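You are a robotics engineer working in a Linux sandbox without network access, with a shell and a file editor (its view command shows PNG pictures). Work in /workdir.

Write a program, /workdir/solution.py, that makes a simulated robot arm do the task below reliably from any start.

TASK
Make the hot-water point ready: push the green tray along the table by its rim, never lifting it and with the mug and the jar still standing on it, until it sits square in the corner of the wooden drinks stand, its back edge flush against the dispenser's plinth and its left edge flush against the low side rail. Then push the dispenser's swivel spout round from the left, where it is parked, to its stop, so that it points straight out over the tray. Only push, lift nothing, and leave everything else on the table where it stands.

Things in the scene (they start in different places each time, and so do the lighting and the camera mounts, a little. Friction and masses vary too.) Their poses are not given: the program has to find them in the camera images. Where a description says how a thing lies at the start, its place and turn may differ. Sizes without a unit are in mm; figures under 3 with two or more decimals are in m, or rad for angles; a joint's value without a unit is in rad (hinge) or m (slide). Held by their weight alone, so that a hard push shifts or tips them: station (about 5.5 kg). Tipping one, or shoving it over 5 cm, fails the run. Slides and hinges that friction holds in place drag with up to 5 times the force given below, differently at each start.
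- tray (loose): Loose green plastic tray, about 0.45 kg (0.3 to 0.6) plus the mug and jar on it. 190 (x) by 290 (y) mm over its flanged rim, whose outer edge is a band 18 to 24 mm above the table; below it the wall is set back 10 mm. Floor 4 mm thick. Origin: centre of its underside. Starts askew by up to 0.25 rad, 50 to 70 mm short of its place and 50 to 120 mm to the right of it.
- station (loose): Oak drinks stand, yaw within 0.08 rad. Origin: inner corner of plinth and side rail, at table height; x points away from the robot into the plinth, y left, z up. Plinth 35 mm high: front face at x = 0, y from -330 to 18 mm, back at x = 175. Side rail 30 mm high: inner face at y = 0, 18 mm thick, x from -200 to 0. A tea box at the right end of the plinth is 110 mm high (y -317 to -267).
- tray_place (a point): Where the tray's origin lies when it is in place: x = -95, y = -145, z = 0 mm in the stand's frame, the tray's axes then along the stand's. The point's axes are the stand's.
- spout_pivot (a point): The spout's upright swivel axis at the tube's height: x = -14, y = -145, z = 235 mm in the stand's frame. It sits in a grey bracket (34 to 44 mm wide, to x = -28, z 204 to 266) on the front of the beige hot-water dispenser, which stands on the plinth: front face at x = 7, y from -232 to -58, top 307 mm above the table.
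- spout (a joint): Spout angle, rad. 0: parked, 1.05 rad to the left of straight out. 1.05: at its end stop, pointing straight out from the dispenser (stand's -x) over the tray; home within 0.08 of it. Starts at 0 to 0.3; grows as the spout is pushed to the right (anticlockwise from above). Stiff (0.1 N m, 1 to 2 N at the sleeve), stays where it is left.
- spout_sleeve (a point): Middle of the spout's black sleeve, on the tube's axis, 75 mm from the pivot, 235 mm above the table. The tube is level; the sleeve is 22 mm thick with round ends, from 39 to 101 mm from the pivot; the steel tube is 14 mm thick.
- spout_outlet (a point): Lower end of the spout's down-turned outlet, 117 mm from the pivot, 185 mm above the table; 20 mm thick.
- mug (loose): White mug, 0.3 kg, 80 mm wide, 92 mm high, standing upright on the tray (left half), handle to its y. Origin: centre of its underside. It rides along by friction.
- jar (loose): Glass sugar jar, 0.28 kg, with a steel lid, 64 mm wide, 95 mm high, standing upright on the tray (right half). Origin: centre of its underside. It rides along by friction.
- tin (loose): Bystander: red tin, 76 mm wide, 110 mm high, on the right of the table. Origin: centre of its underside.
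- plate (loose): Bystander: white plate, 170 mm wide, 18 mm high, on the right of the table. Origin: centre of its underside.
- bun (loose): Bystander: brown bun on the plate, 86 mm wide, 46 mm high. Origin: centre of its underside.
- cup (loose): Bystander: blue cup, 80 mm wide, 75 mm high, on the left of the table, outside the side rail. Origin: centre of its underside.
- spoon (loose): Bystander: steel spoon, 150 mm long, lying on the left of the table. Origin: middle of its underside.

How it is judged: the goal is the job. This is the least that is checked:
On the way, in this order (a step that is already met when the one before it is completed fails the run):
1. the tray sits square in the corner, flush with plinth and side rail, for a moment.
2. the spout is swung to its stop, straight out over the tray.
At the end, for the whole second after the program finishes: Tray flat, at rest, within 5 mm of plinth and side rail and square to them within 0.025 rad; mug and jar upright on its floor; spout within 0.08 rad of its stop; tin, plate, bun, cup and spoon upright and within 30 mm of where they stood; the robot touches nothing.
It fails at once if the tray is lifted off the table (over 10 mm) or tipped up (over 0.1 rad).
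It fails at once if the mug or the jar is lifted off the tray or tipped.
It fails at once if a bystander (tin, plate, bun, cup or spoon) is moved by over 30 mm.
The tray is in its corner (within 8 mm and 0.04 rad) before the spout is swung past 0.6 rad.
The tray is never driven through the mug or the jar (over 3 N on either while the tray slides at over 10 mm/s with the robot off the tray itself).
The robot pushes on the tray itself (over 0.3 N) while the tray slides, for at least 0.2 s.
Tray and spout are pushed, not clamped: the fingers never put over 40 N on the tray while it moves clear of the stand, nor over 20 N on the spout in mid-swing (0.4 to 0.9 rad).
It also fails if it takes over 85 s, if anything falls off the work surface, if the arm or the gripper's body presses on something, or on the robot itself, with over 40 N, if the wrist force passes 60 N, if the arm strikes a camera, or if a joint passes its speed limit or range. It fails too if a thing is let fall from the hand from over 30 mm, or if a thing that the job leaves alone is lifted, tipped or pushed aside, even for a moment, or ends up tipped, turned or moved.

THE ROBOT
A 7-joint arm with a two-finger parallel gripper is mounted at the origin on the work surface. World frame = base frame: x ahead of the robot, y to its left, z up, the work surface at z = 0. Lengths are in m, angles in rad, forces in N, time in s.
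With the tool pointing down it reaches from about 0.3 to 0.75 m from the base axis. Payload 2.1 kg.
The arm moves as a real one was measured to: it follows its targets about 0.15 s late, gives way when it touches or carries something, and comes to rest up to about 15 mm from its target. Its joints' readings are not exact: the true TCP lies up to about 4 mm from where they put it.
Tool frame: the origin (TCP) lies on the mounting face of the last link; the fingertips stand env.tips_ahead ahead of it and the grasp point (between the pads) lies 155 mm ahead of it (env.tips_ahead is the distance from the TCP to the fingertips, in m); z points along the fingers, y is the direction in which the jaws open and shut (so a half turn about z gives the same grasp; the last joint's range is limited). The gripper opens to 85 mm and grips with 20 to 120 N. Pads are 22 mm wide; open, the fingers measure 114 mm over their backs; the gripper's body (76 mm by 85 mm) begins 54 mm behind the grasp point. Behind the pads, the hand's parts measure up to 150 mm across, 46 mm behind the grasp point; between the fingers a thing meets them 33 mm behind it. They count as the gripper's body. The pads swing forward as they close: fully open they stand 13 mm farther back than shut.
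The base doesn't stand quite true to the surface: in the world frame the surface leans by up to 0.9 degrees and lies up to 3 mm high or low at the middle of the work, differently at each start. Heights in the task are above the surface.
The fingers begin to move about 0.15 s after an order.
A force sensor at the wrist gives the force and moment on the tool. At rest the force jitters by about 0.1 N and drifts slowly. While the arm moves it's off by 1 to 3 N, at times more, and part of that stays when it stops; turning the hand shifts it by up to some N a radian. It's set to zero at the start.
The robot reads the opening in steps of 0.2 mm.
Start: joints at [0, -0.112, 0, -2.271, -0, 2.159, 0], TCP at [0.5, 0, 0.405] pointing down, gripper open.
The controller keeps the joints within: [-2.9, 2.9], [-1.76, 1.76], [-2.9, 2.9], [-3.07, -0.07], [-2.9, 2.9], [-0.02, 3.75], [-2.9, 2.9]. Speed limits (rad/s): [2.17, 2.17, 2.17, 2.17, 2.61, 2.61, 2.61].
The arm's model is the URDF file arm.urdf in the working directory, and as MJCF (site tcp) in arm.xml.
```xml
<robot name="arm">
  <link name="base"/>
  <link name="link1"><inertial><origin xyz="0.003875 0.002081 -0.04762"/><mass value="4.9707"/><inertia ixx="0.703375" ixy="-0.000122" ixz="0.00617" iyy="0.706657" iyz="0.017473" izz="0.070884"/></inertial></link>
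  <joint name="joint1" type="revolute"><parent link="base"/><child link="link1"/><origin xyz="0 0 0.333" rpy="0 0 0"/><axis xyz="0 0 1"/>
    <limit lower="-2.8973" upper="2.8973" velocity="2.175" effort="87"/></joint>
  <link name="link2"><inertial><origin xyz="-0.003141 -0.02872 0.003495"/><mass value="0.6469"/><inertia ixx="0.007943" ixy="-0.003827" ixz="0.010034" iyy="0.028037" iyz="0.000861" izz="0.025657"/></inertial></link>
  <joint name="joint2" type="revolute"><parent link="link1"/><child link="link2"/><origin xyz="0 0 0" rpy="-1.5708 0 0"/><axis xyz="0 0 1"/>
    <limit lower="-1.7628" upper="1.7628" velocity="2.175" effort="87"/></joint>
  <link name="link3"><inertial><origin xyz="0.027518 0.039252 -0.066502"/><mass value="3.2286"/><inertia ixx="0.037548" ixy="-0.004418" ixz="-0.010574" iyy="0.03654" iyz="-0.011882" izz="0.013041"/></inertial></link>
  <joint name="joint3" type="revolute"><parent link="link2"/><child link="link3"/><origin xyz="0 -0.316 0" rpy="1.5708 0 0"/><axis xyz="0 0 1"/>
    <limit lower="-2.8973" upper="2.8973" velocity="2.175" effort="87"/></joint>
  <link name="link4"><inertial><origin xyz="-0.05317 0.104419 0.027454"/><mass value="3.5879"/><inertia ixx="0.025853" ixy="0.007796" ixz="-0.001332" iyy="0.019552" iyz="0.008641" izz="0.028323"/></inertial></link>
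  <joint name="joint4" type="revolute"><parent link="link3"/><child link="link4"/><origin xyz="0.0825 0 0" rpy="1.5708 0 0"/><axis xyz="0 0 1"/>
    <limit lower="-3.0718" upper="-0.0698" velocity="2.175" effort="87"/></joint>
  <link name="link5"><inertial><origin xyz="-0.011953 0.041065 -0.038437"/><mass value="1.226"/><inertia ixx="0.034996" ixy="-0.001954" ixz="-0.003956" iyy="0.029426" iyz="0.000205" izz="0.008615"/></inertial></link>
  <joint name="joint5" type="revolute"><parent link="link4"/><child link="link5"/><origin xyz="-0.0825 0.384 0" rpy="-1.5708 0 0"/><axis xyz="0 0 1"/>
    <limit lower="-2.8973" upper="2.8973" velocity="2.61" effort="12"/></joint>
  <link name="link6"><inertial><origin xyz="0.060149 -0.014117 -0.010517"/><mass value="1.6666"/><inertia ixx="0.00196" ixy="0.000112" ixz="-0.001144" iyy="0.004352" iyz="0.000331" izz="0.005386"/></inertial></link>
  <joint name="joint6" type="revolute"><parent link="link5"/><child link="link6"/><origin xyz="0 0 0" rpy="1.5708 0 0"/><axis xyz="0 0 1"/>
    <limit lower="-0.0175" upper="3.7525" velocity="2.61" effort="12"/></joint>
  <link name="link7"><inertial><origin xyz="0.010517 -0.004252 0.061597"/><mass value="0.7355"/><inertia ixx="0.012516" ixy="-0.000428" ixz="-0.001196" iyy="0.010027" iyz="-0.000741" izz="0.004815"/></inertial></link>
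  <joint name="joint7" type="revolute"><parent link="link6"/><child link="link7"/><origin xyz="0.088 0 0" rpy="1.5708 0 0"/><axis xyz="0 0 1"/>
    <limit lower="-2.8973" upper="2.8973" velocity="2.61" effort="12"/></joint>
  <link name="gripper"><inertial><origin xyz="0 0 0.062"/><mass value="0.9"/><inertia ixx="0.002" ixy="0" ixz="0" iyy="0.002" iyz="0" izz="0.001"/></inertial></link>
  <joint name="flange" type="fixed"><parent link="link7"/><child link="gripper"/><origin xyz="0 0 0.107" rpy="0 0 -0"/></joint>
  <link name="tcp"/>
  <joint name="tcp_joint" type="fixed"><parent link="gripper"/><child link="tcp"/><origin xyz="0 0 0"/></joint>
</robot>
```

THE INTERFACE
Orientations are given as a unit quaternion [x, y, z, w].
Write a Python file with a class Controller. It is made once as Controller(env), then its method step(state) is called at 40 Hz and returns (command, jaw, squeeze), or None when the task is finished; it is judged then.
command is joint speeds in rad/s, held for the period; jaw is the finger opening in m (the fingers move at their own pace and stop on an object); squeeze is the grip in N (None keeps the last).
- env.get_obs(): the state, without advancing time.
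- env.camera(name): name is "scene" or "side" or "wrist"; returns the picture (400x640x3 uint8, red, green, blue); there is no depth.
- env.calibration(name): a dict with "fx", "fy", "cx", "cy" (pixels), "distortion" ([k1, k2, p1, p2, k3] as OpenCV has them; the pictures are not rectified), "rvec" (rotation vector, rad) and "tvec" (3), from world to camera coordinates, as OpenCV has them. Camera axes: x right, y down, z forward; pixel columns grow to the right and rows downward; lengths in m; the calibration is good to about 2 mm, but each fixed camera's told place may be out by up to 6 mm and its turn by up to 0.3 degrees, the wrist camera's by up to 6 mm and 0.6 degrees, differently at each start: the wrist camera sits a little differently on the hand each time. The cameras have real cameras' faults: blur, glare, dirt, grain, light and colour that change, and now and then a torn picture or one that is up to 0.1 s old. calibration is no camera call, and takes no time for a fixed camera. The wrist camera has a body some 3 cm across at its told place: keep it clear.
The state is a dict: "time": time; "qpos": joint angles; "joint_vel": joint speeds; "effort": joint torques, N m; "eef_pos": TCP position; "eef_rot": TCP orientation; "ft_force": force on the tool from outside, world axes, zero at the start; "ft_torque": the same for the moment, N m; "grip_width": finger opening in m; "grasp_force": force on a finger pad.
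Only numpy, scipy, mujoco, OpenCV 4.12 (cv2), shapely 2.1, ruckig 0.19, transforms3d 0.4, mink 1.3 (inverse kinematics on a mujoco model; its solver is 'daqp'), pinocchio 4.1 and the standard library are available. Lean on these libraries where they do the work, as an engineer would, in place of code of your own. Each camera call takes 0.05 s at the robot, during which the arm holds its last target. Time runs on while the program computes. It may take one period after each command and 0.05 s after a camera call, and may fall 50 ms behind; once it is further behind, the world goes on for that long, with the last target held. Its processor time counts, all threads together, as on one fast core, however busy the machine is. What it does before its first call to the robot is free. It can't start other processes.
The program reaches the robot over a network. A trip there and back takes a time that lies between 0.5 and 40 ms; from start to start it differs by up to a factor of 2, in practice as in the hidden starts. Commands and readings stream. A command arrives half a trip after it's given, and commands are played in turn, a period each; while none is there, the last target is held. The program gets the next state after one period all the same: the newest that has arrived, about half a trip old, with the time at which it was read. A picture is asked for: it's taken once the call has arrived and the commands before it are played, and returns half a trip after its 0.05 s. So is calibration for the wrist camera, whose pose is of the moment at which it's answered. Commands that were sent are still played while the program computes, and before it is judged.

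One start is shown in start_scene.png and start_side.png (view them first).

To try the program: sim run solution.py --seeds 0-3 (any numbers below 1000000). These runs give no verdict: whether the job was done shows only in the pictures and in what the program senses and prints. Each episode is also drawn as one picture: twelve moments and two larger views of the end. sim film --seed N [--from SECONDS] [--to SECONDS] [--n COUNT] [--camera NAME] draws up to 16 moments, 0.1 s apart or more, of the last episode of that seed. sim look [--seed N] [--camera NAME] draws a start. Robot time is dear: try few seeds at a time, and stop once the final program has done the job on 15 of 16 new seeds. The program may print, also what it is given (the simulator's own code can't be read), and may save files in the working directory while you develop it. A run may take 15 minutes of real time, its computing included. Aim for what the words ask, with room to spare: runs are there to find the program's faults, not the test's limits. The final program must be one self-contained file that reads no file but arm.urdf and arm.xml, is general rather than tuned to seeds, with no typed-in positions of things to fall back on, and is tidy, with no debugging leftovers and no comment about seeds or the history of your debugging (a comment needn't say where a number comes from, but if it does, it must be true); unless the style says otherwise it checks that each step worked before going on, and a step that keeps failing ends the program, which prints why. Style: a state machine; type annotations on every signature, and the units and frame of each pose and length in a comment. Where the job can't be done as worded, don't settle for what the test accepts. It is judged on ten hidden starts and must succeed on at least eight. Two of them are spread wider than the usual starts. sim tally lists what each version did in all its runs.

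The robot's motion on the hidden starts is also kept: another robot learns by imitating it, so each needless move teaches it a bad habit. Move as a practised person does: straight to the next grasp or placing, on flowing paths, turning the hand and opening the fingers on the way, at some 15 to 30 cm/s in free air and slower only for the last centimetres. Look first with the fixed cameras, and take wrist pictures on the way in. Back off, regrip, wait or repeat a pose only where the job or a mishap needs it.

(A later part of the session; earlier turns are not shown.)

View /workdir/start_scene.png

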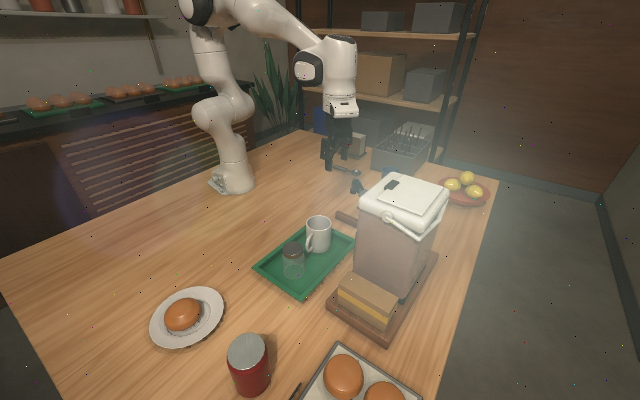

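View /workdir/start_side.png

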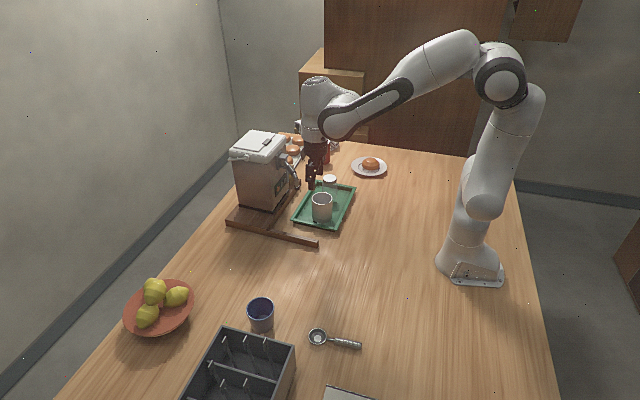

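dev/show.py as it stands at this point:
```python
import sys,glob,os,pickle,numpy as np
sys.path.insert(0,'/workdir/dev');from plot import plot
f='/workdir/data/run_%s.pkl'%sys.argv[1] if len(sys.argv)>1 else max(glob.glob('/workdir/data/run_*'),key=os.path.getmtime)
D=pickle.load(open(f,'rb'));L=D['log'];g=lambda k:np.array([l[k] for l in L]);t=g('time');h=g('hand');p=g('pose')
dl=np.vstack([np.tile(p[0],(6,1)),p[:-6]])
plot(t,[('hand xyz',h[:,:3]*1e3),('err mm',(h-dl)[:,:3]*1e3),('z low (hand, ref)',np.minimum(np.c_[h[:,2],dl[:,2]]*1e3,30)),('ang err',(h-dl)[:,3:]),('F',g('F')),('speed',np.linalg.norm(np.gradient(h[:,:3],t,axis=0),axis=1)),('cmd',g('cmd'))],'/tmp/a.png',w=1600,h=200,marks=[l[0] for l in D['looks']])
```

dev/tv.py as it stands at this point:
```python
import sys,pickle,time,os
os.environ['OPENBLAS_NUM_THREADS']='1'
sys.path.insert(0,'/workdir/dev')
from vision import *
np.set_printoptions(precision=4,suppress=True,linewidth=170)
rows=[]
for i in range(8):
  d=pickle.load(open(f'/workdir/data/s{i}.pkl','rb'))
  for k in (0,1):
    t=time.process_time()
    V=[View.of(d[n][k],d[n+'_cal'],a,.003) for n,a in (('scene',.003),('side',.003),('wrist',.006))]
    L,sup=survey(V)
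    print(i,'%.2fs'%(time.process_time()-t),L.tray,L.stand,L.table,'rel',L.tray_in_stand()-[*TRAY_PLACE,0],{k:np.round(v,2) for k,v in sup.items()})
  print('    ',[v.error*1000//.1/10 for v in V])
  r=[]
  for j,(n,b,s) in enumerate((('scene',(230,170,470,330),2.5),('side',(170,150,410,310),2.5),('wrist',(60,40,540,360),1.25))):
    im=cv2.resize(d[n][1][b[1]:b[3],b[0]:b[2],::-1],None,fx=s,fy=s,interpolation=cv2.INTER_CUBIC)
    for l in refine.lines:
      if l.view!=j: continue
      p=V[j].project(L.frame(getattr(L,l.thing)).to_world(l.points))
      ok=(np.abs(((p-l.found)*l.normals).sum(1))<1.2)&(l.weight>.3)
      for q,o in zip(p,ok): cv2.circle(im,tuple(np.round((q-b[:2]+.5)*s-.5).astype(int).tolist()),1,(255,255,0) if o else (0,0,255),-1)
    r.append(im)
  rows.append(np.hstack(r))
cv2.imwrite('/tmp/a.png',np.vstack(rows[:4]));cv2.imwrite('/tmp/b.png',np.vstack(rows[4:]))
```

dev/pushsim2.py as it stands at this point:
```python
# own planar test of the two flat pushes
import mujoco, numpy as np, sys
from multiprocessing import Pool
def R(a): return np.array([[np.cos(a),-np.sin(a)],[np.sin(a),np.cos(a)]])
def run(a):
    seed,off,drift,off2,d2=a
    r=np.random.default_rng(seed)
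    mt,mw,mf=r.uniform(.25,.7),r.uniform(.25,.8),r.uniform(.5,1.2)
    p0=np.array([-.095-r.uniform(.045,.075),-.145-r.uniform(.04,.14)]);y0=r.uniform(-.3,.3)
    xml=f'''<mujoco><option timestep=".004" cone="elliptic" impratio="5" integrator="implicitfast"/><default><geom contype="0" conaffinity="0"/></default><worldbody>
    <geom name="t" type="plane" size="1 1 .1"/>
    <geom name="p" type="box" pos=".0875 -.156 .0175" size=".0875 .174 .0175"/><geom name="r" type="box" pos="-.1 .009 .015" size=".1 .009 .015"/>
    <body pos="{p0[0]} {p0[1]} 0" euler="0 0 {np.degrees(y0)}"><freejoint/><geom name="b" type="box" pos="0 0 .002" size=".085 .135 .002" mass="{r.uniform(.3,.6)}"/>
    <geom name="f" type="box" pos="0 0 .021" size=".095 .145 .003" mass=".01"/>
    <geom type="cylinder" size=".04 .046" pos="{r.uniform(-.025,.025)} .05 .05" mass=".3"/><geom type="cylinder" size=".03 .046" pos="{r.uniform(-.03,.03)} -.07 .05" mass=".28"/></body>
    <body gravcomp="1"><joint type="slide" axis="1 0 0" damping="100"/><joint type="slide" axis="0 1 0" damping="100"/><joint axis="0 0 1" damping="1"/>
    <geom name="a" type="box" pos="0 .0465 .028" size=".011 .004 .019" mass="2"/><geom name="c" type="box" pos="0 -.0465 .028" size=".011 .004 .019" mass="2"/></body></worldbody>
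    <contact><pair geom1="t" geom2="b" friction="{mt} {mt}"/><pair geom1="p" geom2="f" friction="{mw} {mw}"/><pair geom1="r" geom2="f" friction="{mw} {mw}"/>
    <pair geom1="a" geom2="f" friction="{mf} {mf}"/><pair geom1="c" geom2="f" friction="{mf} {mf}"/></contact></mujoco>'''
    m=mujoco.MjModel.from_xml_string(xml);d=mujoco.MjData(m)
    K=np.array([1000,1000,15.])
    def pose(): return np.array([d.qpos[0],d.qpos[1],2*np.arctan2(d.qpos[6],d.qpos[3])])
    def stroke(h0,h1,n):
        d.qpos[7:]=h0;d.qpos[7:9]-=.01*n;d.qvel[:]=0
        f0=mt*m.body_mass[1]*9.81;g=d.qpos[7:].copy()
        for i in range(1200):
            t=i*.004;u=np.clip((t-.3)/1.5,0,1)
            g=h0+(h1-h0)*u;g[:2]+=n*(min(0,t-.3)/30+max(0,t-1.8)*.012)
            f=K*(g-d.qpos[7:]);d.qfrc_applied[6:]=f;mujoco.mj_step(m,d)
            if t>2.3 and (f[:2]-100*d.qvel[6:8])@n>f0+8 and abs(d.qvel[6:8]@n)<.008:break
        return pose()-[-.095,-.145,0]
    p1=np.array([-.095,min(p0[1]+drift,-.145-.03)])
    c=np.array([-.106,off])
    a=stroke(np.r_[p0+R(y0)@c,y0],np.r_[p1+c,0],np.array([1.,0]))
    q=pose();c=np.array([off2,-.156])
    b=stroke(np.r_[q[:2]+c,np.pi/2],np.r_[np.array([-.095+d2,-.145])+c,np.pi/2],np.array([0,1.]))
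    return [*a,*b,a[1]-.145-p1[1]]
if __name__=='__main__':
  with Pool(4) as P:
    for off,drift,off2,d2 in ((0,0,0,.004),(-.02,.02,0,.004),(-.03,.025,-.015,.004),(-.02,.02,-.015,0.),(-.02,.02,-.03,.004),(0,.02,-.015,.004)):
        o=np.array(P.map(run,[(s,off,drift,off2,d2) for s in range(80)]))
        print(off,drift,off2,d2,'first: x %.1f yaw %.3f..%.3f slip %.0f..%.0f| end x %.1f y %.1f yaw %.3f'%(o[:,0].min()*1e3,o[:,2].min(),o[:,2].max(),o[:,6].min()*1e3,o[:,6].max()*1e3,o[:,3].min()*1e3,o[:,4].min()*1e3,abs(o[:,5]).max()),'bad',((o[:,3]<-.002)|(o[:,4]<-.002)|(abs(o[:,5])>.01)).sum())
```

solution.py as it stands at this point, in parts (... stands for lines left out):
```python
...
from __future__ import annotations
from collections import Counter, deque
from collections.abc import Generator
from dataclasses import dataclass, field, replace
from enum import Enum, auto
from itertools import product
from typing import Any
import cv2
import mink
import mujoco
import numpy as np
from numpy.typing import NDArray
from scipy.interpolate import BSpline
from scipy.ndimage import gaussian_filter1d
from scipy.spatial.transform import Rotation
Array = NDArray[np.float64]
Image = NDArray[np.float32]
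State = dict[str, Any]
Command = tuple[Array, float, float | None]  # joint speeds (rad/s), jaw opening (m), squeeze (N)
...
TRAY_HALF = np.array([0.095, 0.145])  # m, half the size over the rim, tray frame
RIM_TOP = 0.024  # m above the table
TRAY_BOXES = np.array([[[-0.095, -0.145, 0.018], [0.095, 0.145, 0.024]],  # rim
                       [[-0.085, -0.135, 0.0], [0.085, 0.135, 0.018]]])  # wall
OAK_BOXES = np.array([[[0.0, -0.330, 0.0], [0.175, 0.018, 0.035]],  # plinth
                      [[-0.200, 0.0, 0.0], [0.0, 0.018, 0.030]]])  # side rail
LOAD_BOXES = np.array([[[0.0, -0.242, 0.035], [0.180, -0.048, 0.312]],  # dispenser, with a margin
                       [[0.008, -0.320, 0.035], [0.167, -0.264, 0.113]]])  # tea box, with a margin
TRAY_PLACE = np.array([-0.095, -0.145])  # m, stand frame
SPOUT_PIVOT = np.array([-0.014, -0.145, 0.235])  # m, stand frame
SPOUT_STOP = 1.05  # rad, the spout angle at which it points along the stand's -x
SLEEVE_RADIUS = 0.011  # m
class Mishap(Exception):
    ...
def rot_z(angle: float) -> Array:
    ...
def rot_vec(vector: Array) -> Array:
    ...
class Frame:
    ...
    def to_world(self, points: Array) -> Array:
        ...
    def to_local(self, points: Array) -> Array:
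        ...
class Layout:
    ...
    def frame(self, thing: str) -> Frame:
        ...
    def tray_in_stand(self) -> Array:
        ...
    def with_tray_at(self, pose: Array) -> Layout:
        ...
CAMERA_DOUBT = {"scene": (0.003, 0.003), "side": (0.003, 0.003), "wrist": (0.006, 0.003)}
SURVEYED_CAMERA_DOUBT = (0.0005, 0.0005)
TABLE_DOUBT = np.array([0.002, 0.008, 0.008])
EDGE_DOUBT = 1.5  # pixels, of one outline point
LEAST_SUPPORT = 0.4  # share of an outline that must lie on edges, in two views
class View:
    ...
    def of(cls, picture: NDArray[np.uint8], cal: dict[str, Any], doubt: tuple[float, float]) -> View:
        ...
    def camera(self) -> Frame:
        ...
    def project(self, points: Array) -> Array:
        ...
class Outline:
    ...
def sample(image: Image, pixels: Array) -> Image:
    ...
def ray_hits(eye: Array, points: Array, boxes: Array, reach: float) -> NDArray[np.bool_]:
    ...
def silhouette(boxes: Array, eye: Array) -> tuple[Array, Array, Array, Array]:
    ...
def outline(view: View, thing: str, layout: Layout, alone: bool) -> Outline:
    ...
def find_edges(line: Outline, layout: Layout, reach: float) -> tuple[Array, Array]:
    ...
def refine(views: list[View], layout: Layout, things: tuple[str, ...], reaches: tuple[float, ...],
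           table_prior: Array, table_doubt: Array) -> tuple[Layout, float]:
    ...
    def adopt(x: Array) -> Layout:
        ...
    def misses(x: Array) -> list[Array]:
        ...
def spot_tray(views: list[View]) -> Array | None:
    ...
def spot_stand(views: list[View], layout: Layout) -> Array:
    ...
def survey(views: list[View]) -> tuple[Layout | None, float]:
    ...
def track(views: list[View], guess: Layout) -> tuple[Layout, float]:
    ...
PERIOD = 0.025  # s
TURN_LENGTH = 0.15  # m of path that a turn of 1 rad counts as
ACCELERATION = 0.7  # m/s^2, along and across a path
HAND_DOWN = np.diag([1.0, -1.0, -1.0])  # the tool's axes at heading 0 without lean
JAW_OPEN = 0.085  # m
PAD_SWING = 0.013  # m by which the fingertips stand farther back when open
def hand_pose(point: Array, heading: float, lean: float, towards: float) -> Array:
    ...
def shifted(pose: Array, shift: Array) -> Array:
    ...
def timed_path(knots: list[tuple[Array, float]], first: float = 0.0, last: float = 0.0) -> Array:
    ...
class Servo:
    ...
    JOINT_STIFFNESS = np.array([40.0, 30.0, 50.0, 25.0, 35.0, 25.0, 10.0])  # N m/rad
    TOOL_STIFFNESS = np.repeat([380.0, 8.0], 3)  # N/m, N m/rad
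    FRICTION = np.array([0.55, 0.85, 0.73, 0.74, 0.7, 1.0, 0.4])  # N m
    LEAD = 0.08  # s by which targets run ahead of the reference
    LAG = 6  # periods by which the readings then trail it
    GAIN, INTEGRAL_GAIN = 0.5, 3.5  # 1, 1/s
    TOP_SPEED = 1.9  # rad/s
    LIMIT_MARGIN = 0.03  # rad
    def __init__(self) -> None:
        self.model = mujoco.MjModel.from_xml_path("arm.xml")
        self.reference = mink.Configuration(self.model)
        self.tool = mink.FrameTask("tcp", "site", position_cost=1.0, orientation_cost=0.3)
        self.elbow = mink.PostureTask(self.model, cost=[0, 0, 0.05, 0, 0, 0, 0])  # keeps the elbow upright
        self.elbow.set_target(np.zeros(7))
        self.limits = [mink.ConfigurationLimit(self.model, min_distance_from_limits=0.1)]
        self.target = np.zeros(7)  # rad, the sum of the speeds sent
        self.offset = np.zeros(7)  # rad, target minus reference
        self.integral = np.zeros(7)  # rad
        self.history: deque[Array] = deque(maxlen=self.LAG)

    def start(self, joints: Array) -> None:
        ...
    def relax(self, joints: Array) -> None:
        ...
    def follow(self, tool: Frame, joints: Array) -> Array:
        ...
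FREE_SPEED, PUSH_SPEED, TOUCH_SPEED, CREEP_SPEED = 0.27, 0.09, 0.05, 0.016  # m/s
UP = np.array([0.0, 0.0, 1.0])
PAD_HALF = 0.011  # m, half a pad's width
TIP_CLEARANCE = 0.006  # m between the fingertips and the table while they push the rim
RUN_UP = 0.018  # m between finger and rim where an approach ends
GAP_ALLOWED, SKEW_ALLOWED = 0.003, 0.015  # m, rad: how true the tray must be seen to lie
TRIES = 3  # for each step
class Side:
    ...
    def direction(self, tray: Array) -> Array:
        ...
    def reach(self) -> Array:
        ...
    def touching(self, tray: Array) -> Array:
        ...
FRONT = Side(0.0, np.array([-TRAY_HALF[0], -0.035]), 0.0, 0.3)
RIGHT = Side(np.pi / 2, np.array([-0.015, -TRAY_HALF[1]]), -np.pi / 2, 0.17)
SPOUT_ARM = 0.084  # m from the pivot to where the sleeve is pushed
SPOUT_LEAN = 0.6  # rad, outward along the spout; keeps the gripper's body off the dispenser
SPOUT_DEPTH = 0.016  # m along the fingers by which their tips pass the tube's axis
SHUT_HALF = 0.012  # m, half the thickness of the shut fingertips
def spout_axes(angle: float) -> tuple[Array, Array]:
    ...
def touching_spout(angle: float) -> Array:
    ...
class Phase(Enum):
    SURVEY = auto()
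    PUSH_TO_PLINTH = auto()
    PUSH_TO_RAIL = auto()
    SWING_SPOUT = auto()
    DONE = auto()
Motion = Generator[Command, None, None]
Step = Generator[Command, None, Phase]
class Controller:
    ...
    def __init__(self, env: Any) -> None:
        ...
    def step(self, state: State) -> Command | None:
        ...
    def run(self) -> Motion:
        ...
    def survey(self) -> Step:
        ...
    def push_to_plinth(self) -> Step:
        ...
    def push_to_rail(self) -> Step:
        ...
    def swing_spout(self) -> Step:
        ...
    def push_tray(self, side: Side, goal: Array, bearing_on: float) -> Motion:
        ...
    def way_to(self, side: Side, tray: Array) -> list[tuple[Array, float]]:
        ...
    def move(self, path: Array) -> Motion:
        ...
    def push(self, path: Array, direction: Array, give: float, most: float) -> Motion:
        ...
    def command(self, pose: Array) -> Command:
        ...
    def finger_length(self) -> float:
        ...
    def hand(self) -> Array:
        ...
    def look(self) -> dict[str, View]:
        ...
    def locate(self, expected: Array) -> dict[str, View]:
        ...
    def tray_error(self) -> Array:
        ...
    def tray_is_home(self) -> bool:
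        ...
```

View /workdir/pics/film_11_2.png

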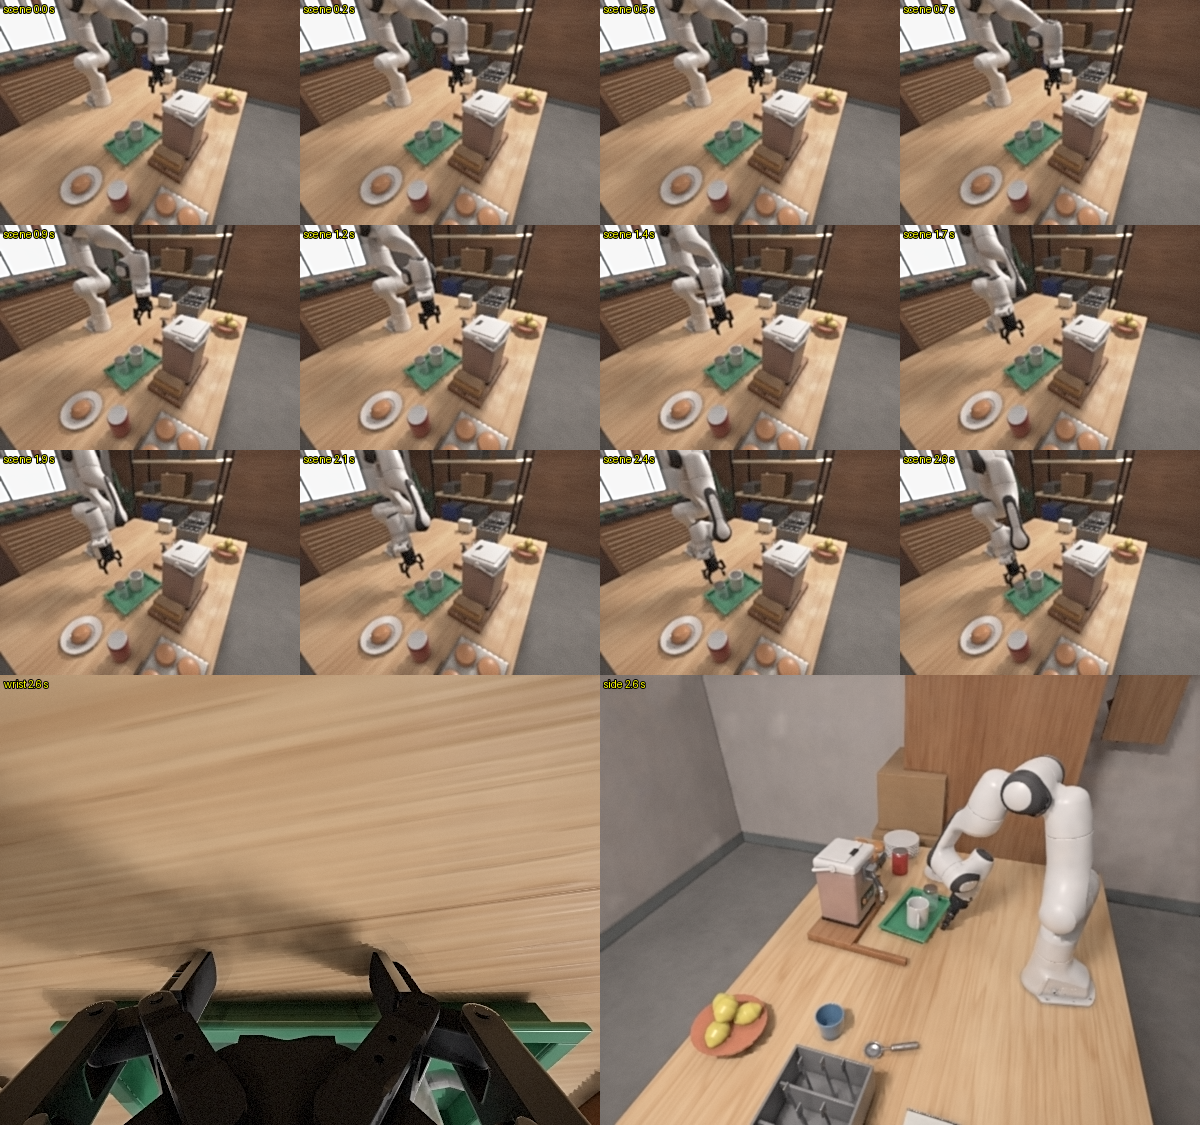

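```bash
cd /workdir; python - <<'E'
s=open('solution.py').read()
s=s.replace('''        self.elbow = mink.PostureTask(self.model, cost=[0, 0, 0.05, 0, 0, 0, 0])  # keeps the elbow upright
        self.elbow.set_target(np.zeros(7))''','''        # The spare freedom keeps the upper arm and the forearm untwisted, so that the wrist cannot flip.
        self.untwist = mink.PostureTask(self.model, cost=[0, 0, 0.01, 0, 0.015, 0, 0], gain=0.05)
        self.untwist.set_target(np.zeros(7))''').replace('self.elbow','self.untwist')
open('solution.py','w').write(s)
E
cat > dev/fake.py <<'E'
# offline stand-in: identified arm model, box fingers, perfect vision with a small offset
import os;os.environ['OPENBLAS_NUM_THREADS']='1'
import sys,re,pickle,io,contextlib,numpy as np,mujoco
from collections import deque
from scipy.spatial.transform import Rotation
os.chdir('/workdir');ns={'__name__':'__main__'}
exec(open('solution.py').read()+open('dev/log_tail.py').read(),ns)
def run(seed,save=False):
    r=np.random.default_rng(seed);U=r.uniform
    st=np.array([U(.6,.73),U(.02,.24),U(-.09,.09)]);Rz=ns['rot_z']
    rel=np.array([-.095-U(.045,.075),-.145-U(.04,.135),0]);tp=Rz(st[2])@rel+[st[0],st[1],0];ty=st[2]+U(-.28,.28)
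    mt,mw,mf=U(.25,.6),U(.25,.7),U(.5,1.1);a0=U(0,.3)
    x=open('arm.xml').read()
    for j,f in enumerate([.55,.85,.73,.74,.7,1.,.4]): x=x.replace(f'name="joint{j+1}"',f'name="joint{j+1}" frictionloss="{f*U(.8,1.2)}" solreffriction=".005 1" solimpfriction=".99 .999 .001"')
    x=x.replace('<site name="tcp" pos="0 0 0"/>','''<site name="tcp"/><geom name="a" type="box" size=".011 .005 .019"  pos="0 .0475 .141"/><geom name="c" type="box" size=".011 .005 .019" pos="0 -.0475 .141"/>
      <geom name="body" type="box" size=".038 .0425 .05" pos="0 0 .051"/><geom name="kn" type="box" size=".0195 .075 .02" pos="0 0 .089"/><geom name="cam" size=".02" pos="-.074 0 .03"/><geom name="l7" type="cylinder" size=".055 .09" pos="0 0 -.09"/>''')
    x=x.replace('<worldbody>',f'''<option timestep=".00125" cone="elliptic" impratio="5" integrator="implicitfast"/><default><geom contype="0" conaffinity="0"/></default>
    <contact><pair geom1="t" geom2="b" friction="{mt} {mt}"/><pair geom1="p" geom2="f" friction="{mw} {mw}"/><pair geom1="r" geom2="f" friction="{mw} {mw}"/>'''+''.join(f'<pair geom1="{a}" geom2="{b}" friction="{mf} {mf}" solref=".01 1"/>' for a in 'ac' for b in ('f','t','s','b'))+'</contact><worldbody>')
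    ma=U(-np.pi,np.pi);mx,my=U(-.025,.025),U(.03,.075)
    x=x.replace('</worldbody>',f'''<geom name="t" type="plane" size="1 1 .1"/>
    <body pos="{st[0]} {st[1]} 0" euler="0 0 {st[2]}"><geom name="p" type="box" pos=".0875 -.156 .0175" size=".0875 .174 .0175"/><geom name="r" type="box" pos="-.1 .009 .015" size=".1 .009 .015"/>
    <geom name="disp" type="box" pos=".087 -.145 .171" size=".08 .087 .136"/><geom name="tea" type="box" pos=".087 -.292 .072" size=".08 .025 .038"/><geom name="br" type="box" pos="-.01 -.145 .235" size=".018 .022 .031"/>
    <body pos="-.014 -.145 .235" euler="0 0 {np.pi-1.05}"><joint range="0 1.05" frictionloss="{U(.1,.5)}" armature=".002" solreffriction=".005 1" solreflimit=".005 1"/><geom name="s" type="capsule" fromto=".05 0 0 .09 0 0" size=".011"/><geom name="o" type="capsule" fromto=".117 0 0 .117 0 -.04" size=".01"/></body></body>
    <body pos="{tp[0]} {tp[1]} 0" euler="0 0 {ty}"><freejoint/><geom name="b" type="box" pos="0 0 .002" size=".085 .135 .002" mass="{U(.3,.6)}"/><geom name="f" type="box" pos="0 0 .021" size=".095 .145 .003" mass=".01"/>
    <geom name="mug" type="cylinder" size=".04 .046" pos="{mx} {my} .05" mass=".3"/><geom name="handle" type="cylinder" size=".006 .032" pos="{mx+.066*np.cos(ma)} {my+.066*np.sin(ma)} .05" mass=".001"/>
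    <geom name="jar" type="cylinder" size=".032 .0475" pos="{U(-.036,.036)} {U(-.087,-.05)} .0515" mass=".28"/></body></worldbody>''')
    m=mujoco.MjModel.from_xml_string(x);d=mujoco.MjData(m);q0=np.array([0,-.112,0,-2.271,0,2.159,0]);d.qpos[:7]=q0;d.qpos[7]=a0;mujoco.mj_forward(m,d)
    G=lambda n:m.geom(n).id;e=r.normal(0,.002,3)
    def truth(): return ns['Layout'](np.array([d.qpos[8]+e[0],d.qpos[9]+e[1],2*np.arctan2(d.qpos[14],d.qpos[11])]),st+[e[0],e[1],0],np.array([e[2],0,0]),np.zeros(2))
    class V:
        def camera(s): return None
    ns['survey']=lambda v:(truth(),1.);ns['track']=lambda v,g:(truth(),1.)
    ns['spout_angle']=lambda *a:d.qpos[7]
    class Env: tips_ahead=.1734
    c=ns['Controller'](Env());c.env.shots.append([0,0,{'tvec':[0]}]);hold=[0]
    def look(): hold[0]+=12;return dict(scene=V(),side=V(),wrist=V())
    c.look=look
    tgt=q0.copy();buf=deque([q0.copy()]*50,maxlen=50);w=.085;jq=deque([.085]*6,maxlen=6);F=np.zeros(3);bias=np.zeros(3);J=np.zeros((6,7+7));f6=np.zeros(6)
    Kq=np.array([40,30,50,25,35,25,10.]);Dq=np.array([7,6.3,6.5,5.4,4.6,2.7,1.3]);m.dof_damping[:7]=Dq;Kx=np.repeat([371,8.2],3);Dx=np.repeat([24,1.4],3)
    clear={};fmax=0;ftab=0;qs=[];out=io.StringIO()
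    while d.time<60:
        bias+=-.1*bias+r.normal(0,.25,3)*min(1,.2+np.abs(d.qvel[:7]).max())
        s=dict(time=d.time,qpos=d.qpos[:7].copy(),joint_vel=d.qvel[:7].copy(),eef_pos=d.site_xpos[0].copy(),eef_rot=Rotation.from_matrix(d.site_xmat[0].reshape(3,3)).as_quat(),ft_force=F+bias,grip_width=w)
        if hold[0]>0: hold[0]-=1;cmd=(np.zeros(7),jq[-1])
        else:
            with contextlib.redirect_stdout(out): cmd=c.step(s)
        if cmd is None:break
        jq.append(cmd[1]);w+=np.clip(jq[0]-w,-.003,.003)
        for n,sg in (('a',1),('c',-1)): m.geom_pos[G(n)]=[0,sg*(w/2+.005),.1544-.013*(w/.085)**2]
        m.geom_size[G('kn'),1]=.063+.012*w/.085
        F=np.zeros(3)
        for k in range(20):
            tgt=tgt+cmd[0]*.00125;buf.append(tgt)
            mujoco.mj_jacSite(m,d,J[:3],J[3:],0);j=J[:,:7];er=buf[0]-d.qpos[:7]
            d.qfrc_applied[:7]=d.qfrc_bias[:7]+Kq*er+j.T@(Kx*(j@er)-Dx*(j@d.qvel[:7]));mujoco.mj_step(m,d)
            if k%4==0:
              for i,ct in enumerate(d.contact):
                for g,sg in ((ct.geom2,1),(ct.geom1,-1)):
                    if g in (G('a'),G('c')): mujoco.mj_contactForce(m,d,i,f6);F+=sg*ct.frame.reshape(3,3).T@f6[:3]/5
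        fmax=max(fmax,np.linalg.norm(F));qs.append(d.qpos[:7].copy())
        for a in ('a','c','body','kn','cam','l7'):
            for b in ('mug','handle','jar','disp','tea','br','o','s','t'):
                if a in 'ac' and b=='s':continue
                v=mujoco.mj_geomDistance(m,d,G(a),G(b),.05,None)
                if v!=0 and v<clear.get(b,(1,))[0]: clear[b]=(v,a,d.time)
    rel=(truth().tray_in_stand()-[-.095,-.145,0])
    txt='%d t=%.1f tries=%s tray %s spout %.3f F %.0f q3 %.2f q5 %.2f q4 %.2f| '%(seed,d.time,list(c.tries.values()),(rel*1e3).round(1),d.qpos[7],fmax,*np.abs(qs).max(0)[[2,4,3]])+' '.join('%s:%.0f(%s %.1f)'%(k,v[0]*1e3,v[1],v[2]) for k,v in clear.items() if v[0]<(.012 if k!='t' else .002))
    return txt+(' GAVE UP' if 'Giving' in out.getvalue() else '')
if __name__=='__main__':
    from multiprocessing import Pool
    a=[int(v) for v in sys.argv[1].split('-')]
    with Pool(4) as P: print('\n'.join(P.map(run,range(a[0],a[-1]+1))))
E
time python dev/fake.py 0-7; python dev/fake.py 0;python dev/show.py 0
```

View /tmp/a.png

```text
0 t=17.0 tries=[1, 1, 1, 1] tray [-0. -0. -0.] spout 1.050 F 50 q3 0.59 q5 1.10 q4 2.74| o:9(a 14.7) t:-0(c 6.3)
1 t=8.9 tries=[1, 4] tray [-40.7 -69.8 -24.6] spout 0.008 F 162 q3 1.26 q5 2.08 q4 3.03| mug:-34(c 3.0) handle:6(a 3.2) jar:-40(kn 3.2) t:-0(a 7.5) GAVE UP
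2 t=19.6 tries=[1, 1, 2, 1] tray [-0.2 -0.1  0.7] spout 1.050 F 117 q3 0.67 q5 1.23 q4 2.78| o:8(a 15.7) t:-0(a 2.5)
3 t=18.5 tries=[1, 2, 1, 1] tray [-0.  -0.  -0.1] spout 1.050 F 215 q3 0.91 q5 1.89 q4 3.00| o:9(a 14.4) t:-1(c 2.5)
4 t=16.4 tries=[1, 1, 1, 1] tray [-1.4 -0.   0.1] spout 1.050 F 45 q3 0.63 q5 0.60 q4 2.65| disp:8(body 11.6) o:9(a 12.9) t:-0(c 5.9)
5 t=16.5 tries=[1, 1, 1, 1] tray [-0.1 -0.   0.5] spout 1.050 F 79 q3 0.61 q5 0.77 q4 2.93| jar:9(body 8.0) o:6(a 14.1) t:-0(c 6.3)
6 t=18.6 tries=[1, 1, 1, 1] tray [-0.2 -0.  -0. ] spout 1.050 F 52 q3 0.71 q5 1.38 q4 2.80| o:6(a 14.5) t:-1(a 2.4)
7 t=18.2 tries=[1, 2, 1, 1] tray [-1. -0.  0.] spout 1.050 F 180 q3 0.73 q5 1.58 q4 2.85| jar:8(body 9.8) disp:12(body 13.2) o:5(a 14.3) t:-0(c 8.0)
0 t=17.0 tries=[1, 1, 1, 1] tray [-0. -0. -0.] spout 1.050 F 50 q3 0.59 q5 1.10 q4 2.74| o:9(a 14.7) t:-0(c 6.3)

real	0m9.865s
user	0m30.006s
sys	0m0.506s
```

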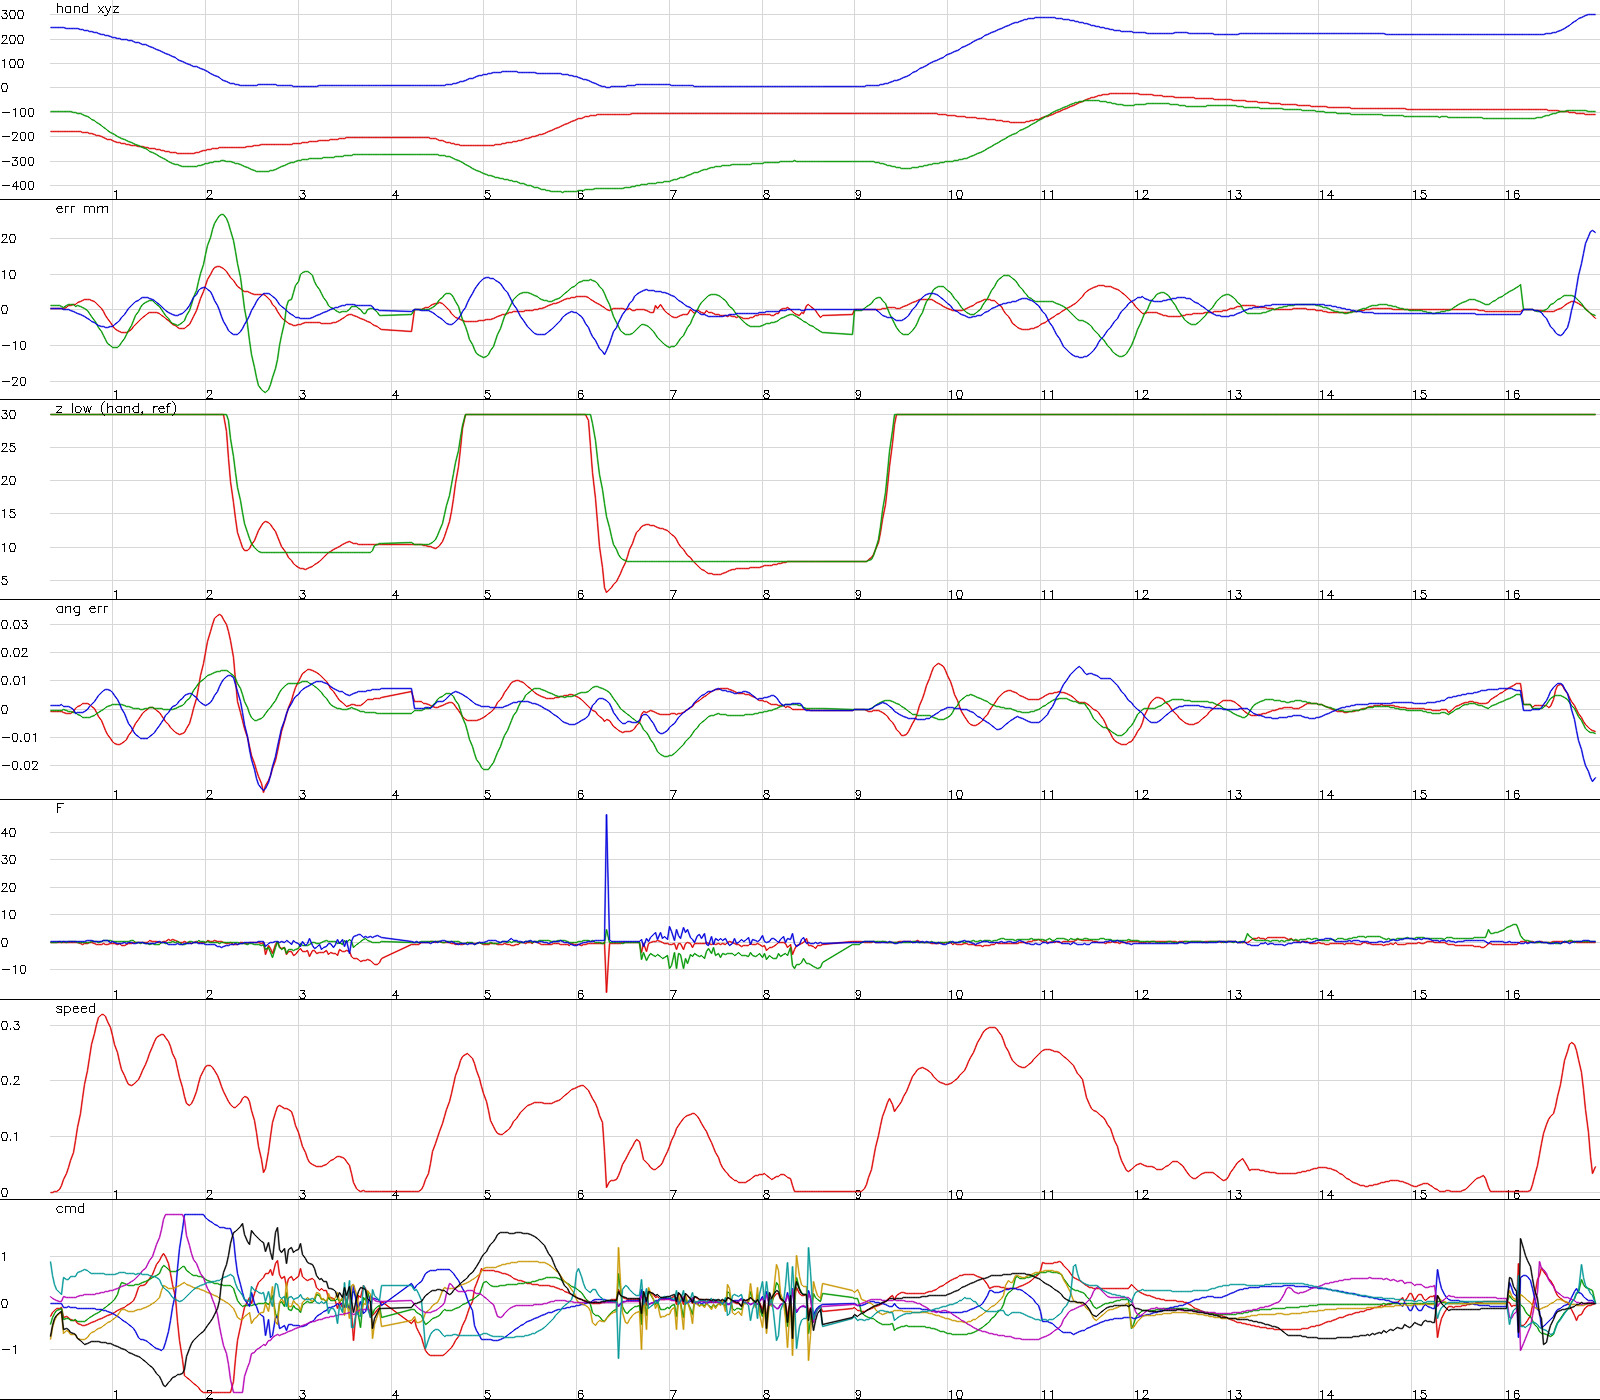

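```bash
cd /workdir; cat > /tmp/ik.py <<'E'
import sys;sys.path.insert(0,'/workdir')
from solution import *
np.set_printoptions(precision=2,suppress=True,linewidth=170)
m=mujoco.MjModel.from_xml_path('arm.xml');c=mink.Configuration(m)
T=mink.FrameTask('tcp','site',1.,.3);P=mink.PostureTask(m,[0,0,.002,0,.003,0,0],gain=.3);P.set_target(np.zeros(7))
def ik(p):
    c.update(np.array([np.arctan2(p[1],p[0]),.4,0,-2.4,0,2.8,0]))
    R=rot_vec([p[4],p[5],0])@rot_z(p[3])@HAND_DOWN
    T.set_target(mink.SE3.from_rotation_and_translation(mink.SO3.from_matrix(R),p[:3]-.16*R[:,2]))
    for i in range(80): c.integrate_inplace(mink.solve_ik(c,[T,P],1,'daqp',1e-5),1)
    return c.q,np.abs(T.compute_error(c)).max()
for lean in (.15,.22,.3):
  for x,y in ((.31,0),(.31,-.12),(.31,-.26),(.38,-.1),(.38,-.26),(.45,-.26)):
    print(lean,x,y,*[ik(hand_pose([x,y,.01],a,lean,a))[0] for a in (-.3,.3)])
E
python /tmp/ik.py
```

```text
0.15 0.31 0 [ 0.57  0.06 -0.42 -3.07  0.31  3.27  0.14] [-0.57  0.06  0.42 -3.07 -0.31  3.27 -0.14]
0.15 0.31 -0.12 [-0.51  0.08  0.12 -3.02 -0.04  3.25 -0.05] [-1.42  0.13  0.92 -3.   -0.11  3.18 -0.7 ]
0.15 0.31 -0.26 [-1.07  0.2   0.33 -2.8   0.04  3.12 -0.48] [-1.32  0.22  0.56 -2.75  0.14  3.01 -1.21]
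0.15 0.38 -0.1 [-0.21  0.17 -0.04 -2.84 -0.    3.16  0.05] [-0.79  0.19  0.48 -2.83  0.05  3.11 -0.67]
0.15 0.38 -0.26 [-0.79  0.28  0.17 -2.63  0.03  3.04 -0.36] [-1.01  0.29  0.36 -2.59  0.11  2.95 -1.07]
0.15 0.45 -0.26 [-0.62  0.37  0.09 -2.44  0.02  2.96 -0.27] [-0.81  0.39  0.25 -2.4   0.08  2.87 -0.96]
0.22 0.31 0 [-0.28  0.13  0.55 -3.07  0.68  3.43 -0.12] [ 0.28  0.13 -0.55 -3.07 -0.68  3.43  0.12]
0.22 0.31 -0.12 [-0.48  0.11  0.08 -3.06 -0.06  3.39 -0.05] [-1.5   0.18  0.92 -3.02 -0.23  3.27 -0.68]
0.22 0.31 -0.26 [-1.25  0.22  0.47 -2.84 -0.05  3.23 -0.45] [-1.63  0.28  0.8  -2.78  0.05  3.06 -1.21]
0.22 0.38 -0.1 [-0.19  0.18 -0.06 -2.89  0.01  3.29  0.04] [-1.02  0.23  0.64 -2.86 -0.06  3.21 -0.64]
0.22 0.38 -0.26 [-0.92  0.29  0.27 -2.68  0.01  3.16 -0.37] [-1.26  0.33  0.57 -2.62  0.09  3.01 -1.11]
0.22 0.45 -0.26 [-0.7   0.37  0.15 -2.49  0.02  3.07 -0.28] [-0.99  0.41  0.41 -2.44  0.09  2.95 -1.02]
0.3 0.31 0 [-0.64  0.31  0.93 -3.07  0.83  3.69 -0.27] [ 0.64  0.31 -0.93 -3.07 -0.83  3.69  0.27]
0.3 0.31 -0.12 [ 0.19  0.23 -0.69 -3.07 -0.46  3.59  0.28] [-1.55  0.24  0.87 -3.05 -0.29  3.38 -0.71]
0.3 0.31 -0.26 [-1.35  0.26  0.51 -2.88 -0.15  3.36 -0.42] [-1.84  0.36  0.93 -2.8  -0.03  3.11 -1.23]
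0.3 0.38 -0.1 [-0.19  0.22 -0.05 -2.93  0.03  3.45  0.04] [-1.15  0.28  0.7  -2.89 -0.16  3.33 -0.63]
0.3 0.38 -0.26 [-1.03  0.32  0.36 -2.72 -0.05  3.29 -0.35] [-1.5   0.4   0.75 -2.64  0.03  3.08 -1.13]
0.3 0.45 -0.26 [-0.79  0.39  0.22 -2.54 -0.    3.21 -0.29] [-1.2   0.45  0.58 -2.47  0.07  3.02 -1.06]
```

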